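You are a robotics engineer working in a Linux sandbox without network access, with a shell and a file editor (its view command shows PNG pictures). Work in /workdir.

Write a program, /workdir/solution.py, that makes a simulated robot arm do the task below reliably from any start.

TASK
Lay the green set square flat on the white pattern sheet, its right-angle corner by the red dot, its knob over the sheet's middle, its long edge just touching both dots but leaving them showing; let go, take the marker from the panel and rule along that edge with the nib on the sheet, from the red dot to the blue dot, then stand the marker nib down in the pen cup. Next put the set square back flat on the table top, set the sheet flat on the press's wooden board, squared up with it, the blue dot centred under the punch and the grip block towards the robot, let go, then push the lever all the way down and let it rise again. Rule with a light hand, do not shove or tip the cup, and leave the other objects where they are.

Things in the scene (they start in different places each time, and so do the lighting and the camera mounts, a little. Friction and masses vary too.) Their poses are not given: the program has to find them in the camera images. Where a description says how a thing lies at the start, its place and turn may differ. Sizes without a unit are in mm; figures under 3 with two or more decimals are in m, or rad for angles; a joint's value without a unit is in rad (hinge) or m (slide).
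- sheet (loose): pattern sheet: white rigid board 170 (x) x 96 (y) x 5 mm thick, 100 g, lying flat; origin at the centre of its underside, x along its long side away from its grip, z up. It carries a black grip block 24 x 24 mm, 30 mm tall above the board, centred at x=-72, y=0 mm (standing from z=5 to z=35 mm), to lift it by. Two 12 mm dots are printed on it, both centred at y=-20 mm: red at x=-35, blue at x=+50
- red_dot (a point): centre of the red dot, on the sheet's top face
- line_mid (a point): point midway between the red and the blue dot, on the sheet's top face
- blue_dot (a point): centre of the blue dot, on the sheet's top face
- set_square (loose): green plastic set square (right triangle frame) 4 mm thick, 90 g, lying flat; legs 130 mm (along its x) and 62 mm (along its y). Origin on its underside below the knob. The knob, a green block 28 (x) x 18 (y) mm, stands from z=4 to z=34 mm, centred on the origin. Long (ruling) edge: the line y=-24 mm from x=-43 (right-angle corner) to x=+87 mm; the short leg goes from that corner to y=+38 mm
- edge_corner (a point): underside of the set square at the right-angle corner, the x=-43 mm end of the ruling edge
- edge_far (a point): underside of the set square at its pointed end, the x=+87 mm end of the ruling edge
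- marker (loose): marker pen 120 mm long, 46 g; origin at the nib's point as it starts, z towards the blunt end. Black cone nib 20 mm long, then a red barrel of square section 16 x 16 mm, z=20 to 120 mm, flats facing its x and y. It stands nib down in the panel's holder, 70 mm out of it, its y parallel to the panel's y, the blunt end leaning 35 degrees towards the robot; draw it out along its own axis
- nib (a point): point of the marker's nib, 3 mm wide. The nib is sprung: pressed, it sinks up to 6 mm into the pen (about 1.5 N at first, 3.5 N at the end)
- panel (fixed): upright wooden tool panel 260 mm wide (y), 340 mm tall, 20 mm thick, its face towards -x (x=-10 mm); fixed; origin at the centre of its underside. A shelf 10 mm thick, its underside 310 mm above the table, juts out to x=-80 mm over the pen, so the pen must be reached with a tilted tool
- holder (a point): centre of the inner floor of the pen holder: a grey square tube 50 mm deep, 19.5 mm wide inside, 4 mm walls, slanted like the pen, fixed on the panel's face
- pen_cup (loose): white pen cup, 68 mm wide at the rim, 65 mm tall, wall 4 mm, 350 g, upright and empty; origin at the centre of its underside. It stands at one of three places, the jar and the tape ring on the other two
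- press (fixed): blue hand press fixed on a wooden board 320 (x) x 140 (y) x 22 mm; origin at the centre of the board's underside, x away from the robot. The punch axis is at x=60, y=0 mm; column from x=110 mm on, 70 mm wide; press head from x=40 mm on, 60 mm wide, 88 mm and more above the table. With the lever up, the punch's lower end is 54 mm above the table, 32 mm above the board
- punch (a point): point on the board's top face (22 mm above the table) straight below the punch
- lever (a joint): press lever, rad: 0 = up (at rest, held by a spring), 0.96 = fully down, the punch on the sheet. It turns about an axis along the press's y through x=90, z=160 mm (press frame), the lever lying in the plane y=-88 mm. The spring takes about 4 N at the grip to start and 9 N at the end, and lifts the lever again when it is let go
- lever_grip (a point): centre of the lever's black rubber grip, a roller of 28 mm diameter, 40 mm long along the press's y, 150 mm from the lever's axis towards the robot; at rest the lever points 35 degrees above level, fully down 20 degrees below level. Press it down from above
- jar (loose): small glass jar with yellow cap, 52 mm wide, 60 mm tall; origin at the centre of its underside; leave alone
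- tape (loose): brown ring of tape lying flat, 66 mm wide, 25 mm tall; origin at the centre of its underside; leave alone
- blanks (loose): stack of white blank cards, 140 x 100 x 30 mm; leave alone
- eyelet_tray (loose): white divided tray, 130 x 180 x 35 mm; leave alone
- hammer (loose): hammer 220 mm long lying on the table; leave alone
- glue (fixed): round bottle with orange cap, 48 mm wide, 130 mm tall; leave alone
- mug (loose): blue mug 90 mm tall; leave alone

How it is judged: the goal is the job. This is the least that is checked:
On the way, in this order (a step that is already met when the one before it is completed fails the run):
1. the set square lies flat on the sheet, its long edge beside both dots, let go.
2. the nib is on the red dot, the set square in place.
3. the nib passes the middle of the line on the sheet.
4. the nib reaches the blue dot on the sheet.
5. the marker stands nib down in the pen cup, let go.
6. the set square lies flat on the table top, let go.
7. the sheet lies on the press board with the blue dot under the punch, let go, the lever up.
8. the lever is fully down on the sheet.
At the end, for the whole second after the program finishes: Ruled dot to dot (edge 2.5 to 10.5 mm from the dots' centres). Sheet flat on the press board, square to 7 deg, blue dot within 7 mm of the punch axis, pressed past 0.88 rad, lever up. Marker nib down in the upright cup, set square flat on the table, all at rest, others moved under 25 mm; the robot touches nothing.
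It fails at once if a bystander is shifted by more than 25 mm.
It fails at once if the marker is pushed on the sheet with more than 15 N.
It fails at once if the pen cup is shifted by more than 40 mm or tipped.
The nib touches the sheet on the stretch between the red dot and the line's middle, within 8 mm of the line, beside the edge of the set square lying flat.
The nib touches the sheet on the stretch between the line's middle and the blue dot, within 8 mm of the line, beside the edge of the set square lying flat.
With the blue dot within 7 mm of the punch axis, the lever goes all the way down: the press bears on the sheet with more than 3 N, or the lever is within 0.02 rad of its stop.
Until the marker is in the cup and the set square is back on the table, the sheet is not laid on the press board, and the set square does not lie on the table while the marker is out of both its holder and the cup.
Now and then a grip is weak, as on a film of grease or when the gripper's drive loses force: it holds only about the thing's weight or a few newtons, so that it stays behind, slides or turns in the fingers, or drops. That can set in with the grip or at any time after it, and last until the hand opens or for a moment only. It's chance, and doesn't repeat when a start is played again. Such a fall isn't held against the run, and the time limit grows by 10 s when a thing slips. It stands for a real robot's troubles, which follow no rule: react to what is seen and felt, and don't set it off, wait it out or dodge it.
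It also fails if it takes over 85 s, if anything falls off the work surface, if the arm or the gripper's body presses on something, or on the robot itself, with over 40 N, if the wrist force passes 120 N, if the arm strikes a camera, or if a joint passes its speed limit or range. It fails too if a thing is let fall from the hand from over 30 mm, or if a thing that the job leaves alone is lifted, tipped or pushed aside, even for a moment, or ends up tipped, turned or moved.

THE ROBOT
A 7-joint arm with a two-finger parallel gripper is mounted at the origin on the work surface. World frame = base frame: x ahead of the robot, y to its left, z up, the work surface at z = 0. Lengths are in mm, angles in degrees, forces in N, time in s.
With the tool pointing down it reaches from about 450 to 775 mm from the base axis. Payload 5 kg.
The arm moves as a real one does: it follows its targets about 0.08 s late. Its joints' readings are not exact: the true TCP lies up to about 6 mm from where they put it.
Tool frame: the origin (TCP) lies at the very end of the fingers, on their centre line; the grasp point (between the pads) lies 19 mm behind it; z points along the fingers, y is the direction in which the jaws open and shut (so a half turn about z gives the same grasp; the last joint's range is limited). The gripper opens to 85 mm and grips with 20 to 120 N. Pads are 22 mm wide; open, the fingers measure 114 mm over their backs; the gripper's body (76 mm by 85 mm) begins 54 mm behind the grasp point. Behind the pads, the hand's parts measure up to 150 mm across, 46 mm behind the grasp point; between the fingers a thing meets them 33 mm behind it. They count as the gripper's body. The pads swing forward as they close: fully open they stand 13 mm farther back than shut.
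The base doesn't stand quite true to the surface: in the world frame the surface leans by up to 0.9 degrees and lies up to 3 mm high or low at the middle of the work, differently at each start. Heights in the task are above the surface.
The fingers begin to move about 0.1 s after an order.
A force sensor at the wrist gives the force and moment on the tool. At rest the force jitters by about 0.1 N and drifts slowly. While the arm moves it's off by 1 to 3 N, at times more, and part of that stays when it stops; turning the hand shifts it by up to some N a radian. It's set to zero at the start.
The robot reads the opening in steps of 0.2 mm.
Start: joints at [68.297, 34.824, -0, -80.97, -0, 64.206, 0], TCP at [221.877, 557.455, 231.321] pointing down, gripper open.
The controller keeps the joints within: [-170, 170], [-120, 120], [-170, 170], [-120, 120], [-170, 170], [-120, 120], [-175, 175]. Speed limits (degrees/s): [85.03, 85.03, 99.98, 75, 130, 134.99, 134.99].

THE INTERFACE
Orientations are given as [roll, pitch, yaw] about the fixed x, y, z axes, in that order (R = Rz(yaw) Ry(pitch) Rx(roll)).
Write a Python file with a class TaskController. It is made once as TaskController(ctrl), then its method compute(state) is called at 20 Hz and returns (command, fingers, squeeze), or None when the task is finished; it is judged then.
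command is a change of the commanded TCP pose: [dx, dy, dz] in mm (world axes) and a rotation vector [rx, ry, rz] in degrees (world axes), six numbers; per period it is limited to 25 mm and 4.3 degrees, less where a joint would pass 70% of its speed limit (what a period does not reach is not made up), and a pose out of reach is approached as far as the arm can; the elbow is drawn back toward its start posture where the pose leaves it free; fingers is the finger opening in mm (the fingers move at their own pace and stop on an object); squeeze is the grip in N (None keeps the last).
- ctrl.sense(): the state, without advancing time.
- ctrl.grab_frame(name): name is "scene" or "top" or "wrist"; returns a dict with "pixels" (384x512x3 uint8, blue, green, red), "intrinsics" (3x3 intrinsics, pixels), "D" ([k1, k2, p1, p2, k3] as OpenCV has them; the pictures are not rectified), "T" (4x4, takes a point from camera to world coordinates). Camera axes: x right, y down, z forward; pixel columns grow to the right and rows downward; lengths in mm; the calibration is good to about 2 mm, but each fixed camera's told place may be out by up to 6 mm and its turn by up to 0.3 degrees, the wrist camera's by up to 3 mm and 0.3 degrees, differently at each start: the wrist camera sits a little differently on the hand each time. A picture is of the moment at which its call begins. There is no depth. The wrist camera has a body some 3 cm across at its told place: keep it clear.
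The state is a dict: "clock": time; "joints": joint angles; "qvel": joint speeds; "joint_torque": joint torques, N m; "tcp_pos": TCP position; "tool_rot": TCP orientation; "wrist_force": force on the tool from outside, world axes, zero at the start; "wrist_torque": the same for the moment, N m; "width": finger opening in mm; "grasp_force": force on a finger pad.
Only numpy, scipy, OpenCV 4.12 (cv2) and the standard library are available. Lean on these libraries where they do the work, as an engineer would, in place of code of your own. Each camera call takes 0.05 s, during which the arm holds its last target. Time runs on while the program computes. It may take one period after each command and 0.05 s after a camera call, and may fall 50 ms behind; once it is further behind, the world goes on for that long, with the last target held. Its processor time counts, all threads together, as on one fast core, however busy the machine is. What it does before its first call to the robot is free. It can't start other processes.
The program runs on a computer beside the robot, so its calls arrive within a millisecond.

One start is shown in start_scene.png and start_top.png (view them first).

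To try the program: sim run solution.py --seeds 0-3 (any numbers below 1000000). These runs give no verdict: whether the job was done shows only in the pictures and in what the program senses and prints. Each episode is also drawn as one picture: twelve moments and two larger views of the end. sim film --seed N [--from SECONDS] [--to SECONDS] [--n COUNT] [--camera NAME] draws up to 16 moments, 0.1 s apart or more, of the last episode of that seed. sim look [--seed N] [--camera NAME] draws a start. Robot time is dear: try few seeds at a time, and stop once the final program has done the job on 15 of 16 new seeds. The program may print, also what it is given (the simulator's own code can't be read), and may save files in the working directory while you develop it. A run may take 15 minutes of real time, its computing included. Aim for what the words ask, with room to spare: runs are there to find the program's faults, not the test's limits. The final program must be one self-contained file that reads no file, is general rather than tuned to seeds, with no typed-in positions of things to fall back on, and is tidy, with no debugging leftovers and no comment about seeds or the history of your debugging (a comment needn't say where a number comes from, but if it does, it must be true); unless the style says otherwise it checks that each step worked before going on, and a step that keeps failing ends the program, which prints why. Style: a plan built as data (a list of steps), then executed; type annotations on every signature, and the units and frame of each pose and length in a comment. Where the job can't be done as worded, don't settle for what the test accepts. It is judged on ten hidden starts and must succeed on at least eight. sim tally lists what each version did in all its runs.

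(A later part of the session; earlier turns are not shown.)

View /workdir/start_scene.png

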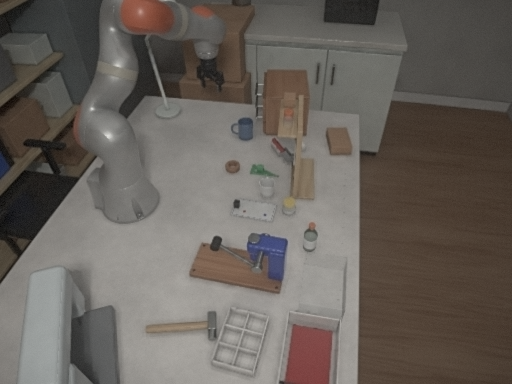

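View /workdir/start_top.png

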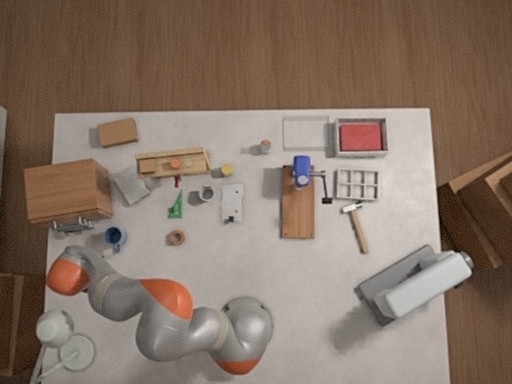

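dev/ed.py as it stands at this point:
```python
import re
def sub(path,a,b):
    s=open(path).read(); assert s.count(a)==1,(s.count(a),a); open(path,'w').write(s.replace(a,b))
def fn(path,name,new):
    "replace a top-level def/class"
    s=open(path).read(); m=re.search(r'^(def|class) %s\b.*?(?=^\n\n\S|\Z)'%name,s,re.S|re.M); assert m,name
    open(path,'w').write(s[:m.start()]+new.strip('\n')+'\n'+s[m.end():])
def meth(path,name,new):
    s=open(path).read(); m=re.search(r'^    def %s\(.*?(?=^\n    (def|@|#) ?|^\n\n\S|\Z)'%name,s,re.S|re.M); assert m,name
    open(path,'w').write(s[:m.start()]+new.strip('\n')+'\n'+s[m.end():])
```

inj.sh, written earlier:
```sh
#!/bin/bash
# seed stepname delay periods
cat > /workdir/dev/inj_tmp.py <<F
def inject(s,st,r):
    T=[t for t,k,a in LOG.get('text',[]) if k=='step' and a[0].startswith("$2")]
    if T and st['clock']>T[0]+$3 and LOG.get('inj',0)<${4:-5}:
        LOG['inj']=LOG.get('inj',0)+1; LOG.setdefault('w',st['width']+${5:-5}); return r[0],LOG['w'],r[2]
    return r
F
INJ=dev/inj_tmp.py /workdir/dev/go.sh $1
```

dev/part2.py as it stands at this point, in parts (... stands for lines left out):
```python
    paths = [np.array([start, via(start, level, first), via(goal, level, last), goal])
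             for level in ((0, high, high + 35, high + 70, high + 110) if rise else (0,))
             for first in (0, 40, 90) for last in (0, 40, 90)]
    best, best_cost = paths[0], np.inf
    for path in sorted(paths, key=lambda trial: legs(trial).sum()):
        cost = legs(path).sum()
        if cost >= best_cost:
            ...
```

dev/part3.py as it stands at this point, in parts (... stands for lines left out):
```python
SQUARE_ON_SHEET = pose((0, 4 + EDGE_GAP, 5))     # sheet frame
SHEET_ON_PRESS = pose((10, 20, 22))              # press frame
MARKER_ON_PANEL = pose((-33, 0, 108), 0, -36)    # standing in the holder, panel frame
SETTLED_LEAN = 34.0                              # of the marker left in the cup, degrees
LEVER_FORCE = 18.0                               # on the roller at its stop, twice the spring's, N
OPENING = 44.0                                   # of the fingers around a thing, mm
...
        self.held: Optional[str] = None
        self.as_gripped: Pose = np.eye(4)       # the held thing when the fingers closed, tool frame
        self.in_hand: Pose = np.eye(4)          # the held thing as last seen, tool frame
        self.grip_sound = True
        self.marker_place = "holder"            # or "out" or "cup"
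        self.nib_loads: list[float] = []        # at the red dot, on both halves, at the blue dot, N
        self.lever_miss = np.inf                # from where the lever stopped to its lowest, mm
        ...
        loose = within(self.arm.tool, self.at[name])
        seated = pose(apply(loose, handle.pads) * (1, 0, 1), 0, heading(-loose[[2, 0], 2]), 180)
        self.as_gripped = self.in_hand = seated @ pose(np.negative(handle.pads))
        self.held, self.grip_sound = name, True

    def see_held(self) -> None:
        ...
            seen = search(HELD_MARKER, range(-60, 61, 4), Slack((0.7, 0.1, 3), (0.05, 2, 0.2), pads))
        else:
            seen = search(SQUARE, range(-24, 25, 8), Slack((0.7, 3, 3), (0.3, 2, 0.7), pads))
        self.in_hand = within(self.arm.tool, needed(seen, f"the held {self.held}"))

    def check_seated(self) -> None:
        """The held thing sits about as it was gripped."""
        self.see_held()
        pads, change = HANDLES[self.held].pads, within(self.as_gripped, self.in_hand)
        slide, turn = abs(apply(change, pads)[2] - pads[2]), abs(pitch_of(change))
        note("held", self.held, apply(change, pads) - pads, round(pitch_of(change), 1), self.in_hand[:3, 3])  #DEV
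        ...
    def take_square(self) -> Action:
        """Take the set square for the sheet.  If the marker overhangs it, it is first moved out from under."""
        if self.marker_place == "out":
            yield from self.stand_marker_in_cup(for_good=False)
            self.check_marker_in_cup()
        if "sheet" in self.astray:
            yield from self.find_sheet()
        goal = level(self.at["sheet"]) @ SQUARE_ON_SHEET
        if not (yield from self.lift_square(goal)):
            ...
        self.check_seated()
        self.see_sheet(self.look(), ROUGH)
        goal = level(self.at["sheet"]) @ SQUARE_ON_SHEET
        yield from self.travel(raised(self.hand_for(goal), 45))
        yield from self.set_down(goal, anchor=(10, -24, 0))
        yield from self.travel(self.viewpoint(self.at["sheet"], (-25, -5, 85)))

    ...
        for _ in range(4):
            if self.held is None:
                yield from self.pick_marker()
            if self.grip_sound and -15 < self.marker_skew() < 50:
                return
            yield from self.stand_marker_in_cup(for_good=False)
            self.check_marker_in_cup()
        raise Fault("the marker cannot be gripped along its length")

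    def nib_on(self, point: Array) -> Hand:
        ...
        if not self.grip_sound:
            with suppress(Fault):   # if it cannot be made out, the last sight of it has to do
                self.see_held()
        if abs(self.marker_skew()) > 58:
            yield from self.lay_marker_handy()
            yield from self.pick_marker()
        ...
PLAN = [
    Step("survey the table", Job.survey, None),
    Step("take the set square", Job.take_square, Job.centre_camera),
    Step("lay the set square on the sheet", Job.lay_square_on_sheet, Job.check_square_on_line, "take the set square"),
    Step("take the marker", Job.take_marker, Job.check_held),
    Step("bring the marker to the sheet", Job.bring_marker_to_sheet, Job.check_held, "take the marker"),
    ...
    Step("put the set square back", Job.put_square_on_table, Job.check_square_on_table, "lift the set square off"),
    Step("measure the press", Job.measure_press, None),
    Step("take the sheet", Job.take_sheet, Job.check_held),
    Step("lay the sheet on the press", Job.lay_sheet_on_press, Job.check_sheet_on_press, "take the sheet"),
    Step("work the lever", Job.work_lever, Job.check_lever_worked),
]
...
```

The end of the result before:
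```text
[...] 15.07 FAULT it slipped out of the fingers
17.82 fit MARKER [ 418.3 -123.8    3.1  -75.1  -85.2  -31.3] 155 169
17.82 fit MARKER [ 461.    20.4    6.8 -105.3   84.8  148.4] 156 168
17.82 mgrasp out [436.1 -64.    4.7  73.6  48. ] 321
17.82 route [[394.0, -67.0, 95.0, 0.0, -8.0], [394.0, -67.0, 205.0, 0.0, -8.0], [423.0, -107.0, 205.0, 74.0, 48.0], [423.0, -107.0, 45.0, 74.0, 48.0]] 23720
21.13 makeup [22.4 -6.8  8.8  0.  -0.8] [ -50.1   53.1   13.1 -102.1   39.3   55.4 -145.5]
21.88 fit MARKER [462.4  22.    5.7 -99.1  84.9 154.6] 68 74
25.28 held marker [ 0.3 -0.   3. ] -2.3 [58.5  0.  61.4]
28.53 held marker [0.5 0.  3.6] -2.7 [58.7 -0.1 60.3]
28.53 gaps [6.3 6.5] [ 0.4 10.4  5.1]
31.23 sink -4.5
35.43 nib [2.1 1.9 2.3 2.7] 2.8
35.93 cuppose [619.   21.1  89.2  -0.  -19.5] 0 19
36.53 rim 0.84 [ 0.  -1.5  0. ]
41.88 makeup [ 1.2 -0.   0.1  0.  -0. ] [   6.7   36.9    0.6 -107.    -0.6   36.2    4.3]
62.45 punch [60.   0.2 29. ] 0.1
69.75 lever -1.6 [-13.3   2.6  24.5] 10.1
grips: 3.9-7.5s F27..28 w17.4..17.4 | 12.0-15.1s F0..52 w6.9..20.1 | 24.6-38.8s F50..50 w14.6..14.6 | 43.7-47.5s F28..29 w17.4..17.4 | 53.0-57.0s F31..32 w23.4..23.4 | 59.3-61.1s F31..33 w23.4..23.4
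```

```bash
cd /workdir/dev; python3 - <<'E'
from ed import *
p='part2.py'
sub(p,'''    best, best_cost = paths[0], np.inf
''','''    if abs(goal[3] - start[3]) > 35:   # a wide turn may be easier with the hand upright
        upright = min(start[4], goal[4], 0)
        paths += [np.array([a, b, (*b[:4], upright), (*c[:4], upright), c, d]) for a, b, c, d in paths]
    best, best_cost = paths[0], np.inf
''')
p='part3.py'
sub(p,'''                return
            yield from self.stand_marker_in_cup(for_good=False)
            self.check_marker_in_cup()
        raise''','''                return
            if self.grip_sound and abs(self.marker_skew()) > MOST_SKEW:
                yield from self.lay_marker_handy()
            else:
                yield from self.stand_marker_in_cup(for_good=False)
                self.check_marker_in_cup()
        raise''')
sub(p,"self.marker_skew() < 50","self.marker_skew() <= MOST_SKEW")
sub(p,"abs(self.marker_skew()) > 58","abs(self.marker_skew()) > MOST_SKEW + 15")
sub(p,"SETTLED_LEAN = 34.0","MOST_SKEW = 52.0                                 # between marker and fingers when ruling, degrees\nSETTLED_LEAN = 34.0")
sub(p,'''        self.in_hand = within(self.arm.tool, needed(seen, f"the held {self.held}"))
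''','''        self.in_hand = within(self.arm.tool, needed(seen, f"the held {self.held}"))
        if self.held == "marker":   # its gloss misleads now and then: take the middle of sightings that agree
            self.sightings = [sighting for sighting in self.sightings + [self.in_hand]
                              if np.linalg.norm((sighting - self.in_hand)[:3, 3]) < 7]
            self.in_hand = sorted(self.sightings, key=lambda sighting: sighting[0, 3])[len(self.sightings) // 2]
''')
sub(p,"        self.held, self.grip_sound = name, True","        self.held, self.grip_sound, self.sightings = name, True, []")
sub(p,"        self.grip_sound = True\n","        self.sightings: list[Pose] = []         # of the held marker since it last moved, tool frame\n        self.grip_sound = True\n")
sub(p,'''        yield from self.travel(raised(self.hand_for(goal), 45))
''','''        yield from self.arm.move(raised(self.hand_for(goal), self.held_pose()[2, 3] - goal[2, 3] - 8))
''')
E
export Q='FAULT|falter|gaps|punch|route|makeup|tilt|place'; ./inj.sh 4 "lay the set" 0.75; ./inj.sh 5 "put the set" 1.0; ./inj.sh 7 "lay the sheet" 1.1
```

```text
seed 4: ran (58.73 s, 0.28 s of it while the program computed)
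  peaks (forces smoothed over 0.04 s; joint_speed as a share of its limit): {'wrist_N': 29.25, 'joint_speed': 0.62}
  printed:
    5.6 s, lay the set square on the sheet: it slipped out of the fingers
    Done.
    gaps cam (20, 17.7, (40, 133, 5)) body (22, 37.8, (40, 133, 5))
seed 4 drawn, picture: /workdir/pics/film_65_4.png
1.62 tilt [455.  354.4  17.9 -18.6  -0. ] [0. 0. 0. 0.] True
5.62 FAULT it slipped out of the fingers
8.52 tilt [507.9  80.6  14.4  17.7   0. ] [324.6   0.  324.6 324.6] True
14.38 gaps [6.5 6.2] [-0.4 10.4  5.3]
21.68 gaps [6.6 6.2] [-0.9 10.5  5.1]
33.68 tilt [552.8   8.   20.1  13.6   0. ] [0. 0. 0. 0.] True
37.08 place [454.8 354.3  17.9  -0.2  -0.8] [0.  0.1]
43.23 tilt [486.6 -19.2  15.6  13.9   1.8] [2. 2. 0. 4.] True
50.58 punch [59.7 -0.3 28.5] -0.1
grips: 3.8-5.6s F0..27 w9.3..22.5 | 10.4-13.2s F27..30 w17.5..17.5 | 18.2-32.5s F52..52 w15.3..15.3 | 36.5-40.3s F28..31 w17.4..17.5 | 45.4-49.2s F31..34 w23.4..23.4
seed 5: stopped at 48.58 s: the arm or the gripper's body pressed on something with over 40 N (gripper body on pen_cup_c10) (48.58 s, 0.48 s of it while the program computed)
  peaks (forces smoothed over 0.04 s; joint_speed as a share of its limit): {'wrist_N': 77.81, 'joint_speed': 0.6}
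  printed:
    34.1 s, put the set square back: it slipped out of the fingers
    38.5 s, lift the set square off: the hand ran into something
    43.7 s, lift the set square off: the hand ran into something
seed 5 drawn, picture: /workdir/pics/film_66_5.png
1.57 tilt [436.9 355.   21.1   3.9  -0.1] [0. 0. 0. 0.] True
8.97 gaps [6.  5.9] [-0.1 10.   5. ]
16.77 gaps [6.2 5.8] [-0.  10.   4.9]
29.32 tilt [511.7 -44.6  17.8  11.1   0. ] [0. 0. 0. 0.] True
32.58 place [436.7 375.   20.1   3.9  -1.1] [0. 8.]
34.06 FAULT it slipped out of the fingers
36.66 tilt [424.8 209.3  17.2  20.1  10. ] [2155.4    0.  2155.4 2155.4] True
36.66 route [[378.0, 194.0, 116.0, -0.0, -0.0], [378.0, 194.0, 116.0, -0.0, -0.0], [416.0, 206.0, 116.0, 20.0, 10.0], [416.0, 206.0, 71.0, 20.0, 10.0]] 1289
38.48 FAULT the hand ran into something
39.08 route [[410.0, 204.0, 107.0, 20.0, 10.0], [410.0, 204.0, 190.0, 20.0, 10.0], [374.0, 230.0, 190.0, 0.0, 0.0], [374.0, 230.0, 190.0, 0.0, 0.0]] 1839
40.13 makeup [ 1.5  0.8  0.1  0.  -0.1] [  30.3   19.8    1.5 -111.9   -0.6   48.4   32.1]
41.88 tilt [424.9 209.3  17.1  20.   10. ] [2169.6    0.  2169.6 2169.6] True
41.88 route [[379.0, 194.0, 117.0, 0.0, 0.0], [379.0, 194.0, 117.0, 0.0, 0.0], [416.0, 206.0, 117.0, 20.0, 10.0], [416.0, 206.0, 71.0, 20.0, 10.0]] 1287
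43.71 FAULT the hand ran into something
44.31 route [[410.0, 204.0, 107.0, 20.0, 10.0], [410.0, 204.0, 190.0, 20.0, 10.0], [374.0, 230.0, 190.0, 0.0, 0.0], [374.0, 230.0, 190.0, 0.0, 0.0]] 1799
45.36 makeup [ 1.4  0.7  0.1 -0.  -0.1] [  30.7   19.8    0.9 -111.9   -0.4   48.4   31.9]
47.11 tilt [424.8 209.3  16.9  20.1  10. ] [2179.6    0.  2179.6 2179.6] True
47.11 route [[379.0, 194.0, 118.0, 0.0, 0.0], [379.0, 194.0, 118.0, 0.0, 0.0], [416.0, 206.0, 118.0, 20.0, 10.0], [416.0, 206.0, 71.0, 20.0, 10.0]] 1311
seed 7: ran (63.91 s, 0.21 s of it while the program computed)
  peaks (forces smoothed over 0.04 s; joint_speed as a share of its limit): {'wrist_N': 28.65, 'joint_speed': 0.64}
  printed:
    40.8 s, lay the sheet on the press: the sheet has slid 6 mm and turned 7 degrees in the fingers
    44.2 s, take the sheet: the sheet has slid 14 mm and turned 3 degrees in the fingers
    47.9 s, take the sheet: the sheet has slid 14 mm and turned 3 degrees in the fingers
    51.5 s, take the sheet: the sheet has slid 14 mm and turned 3 degrees in the fingers
    55.2 s, take the sheet: the sheet has slid 14 mm and turned 3 degrees in the fingers
    58.9 s, take the sheet: the sheet has slid 14 mm and turned 3 degrees in the fingers
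    62.6 s, take the sheet: the sheet has slid 12 mm and turned 3 degrees in the fingers
    Giving up: 'take the sheet' failed 6 times.
    gaps cam (23, 4.2, (8, 8, 35)) body (27, 26.3, (20, 14, 38))
seed 7 drawn, picture: /workdir/pics/film_67_7.png
1.80 tilt [522.2 308.9  23.1   2.9   8. ] [ 9.2  8.   9.2 17.2] True
8.86 gaps [6.1 6.3] [-0.4 10.2  5.3]
15.16 gaps [6.4 6.3] [-0.8 10.3  5.1]
27.46 tilt [552.    3.4  22.5   0.2   0. ] [0. 0. 0. 0.] True
30.96 place [501.1 308.7  22.6   2.8  -0.7] [0. 8.]
36.71 tilt [481.2  -7.3  17.5   0.3   2. ] [2.  2.1 0.  4.1] True
40.76 FAULT the sheet has slid 6 mm and turned 7 degrees in the fingers
42.21 tilt [ 447.  -118.1   43.3    2.4    0.2] [2.  2.1 0.  4.1] True
44.21 FAULT the sheet has slid 14 mm and turned 3 degrees in the fingers
45.86 tilt [ 446.7 -118.5   43.5    3.2   -0.1] [2.  2.1 0.  4.1] True
47.86 FAULT the sheet has slid 14 mm and turned 3 degrees in the fingers
49.51 tilt [ 446.3 -118.9   43.3    4.1   -0.1] [2.  2.1 0.  4.1] True
51.51 FAULT the sheet has slid 14 mm and turned 3 degrees in the fingers
53.16 tilt [ 446.  -119.2   43.5    5.1   -0.3] [2.  2.1 0.  4.1] True
55.16 FAULT the sheet has slid 14 mm and turned 3 degrees in the fingers
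56.86 tilt [ 445.6 -119.3   43.9    5.9   -0.7] [2.  2.1 0.  4.1] True
58.86 FAULT the sheet has slid 14 mm and turned 3 degrees in the fingers
60.56 tilt [ 445.3 -119.6   43.6    6.8   -0.7] [2.  2.1 0.  4.1] True
62.56 FAULT the sheet has slid 12 mm and turned 3 degrees in the fingers
grips: 3.9-7.7s F27..28 w17.4..17.4 | 12.1-26.3s F52..52 w15.3..15.3 | 30.4-34.0s F27..29 w17.4..17.4 | 38.8-41.1s F0..34 w23.4..28.4 | 43.8-44.8s F30..30 w25.5..25.6 | 47.5-48.4s F30..30 w25.5..25.5 | 51.1-52.1s F30..30 w25.5..25.5 | 54.8-55.8s F30..30 w25.3..25.3 | 58.5-59.5s F30..30 w25.3..25.3 | 62.2-62.6s F3..28 w23.2..24.4
mv: cannot stat 'data/run.pkl': No such file or directory
Traceback (most recent call last):
  File "/workdir/dev/grips.py", line 2, in <module>
    L=pickle.load(open(f'/workdir/data/run_{sys.argv[1]}.pkl','rb'))
                  ~~~~^^^^^^^^^^^^^^^^^^^^^^^^^^^^^^^^^^^^^^^^^^^^^
FileNotFoundError: [Errno 2] No such file or directory: '/workdir/data/run_5.pkl'
```

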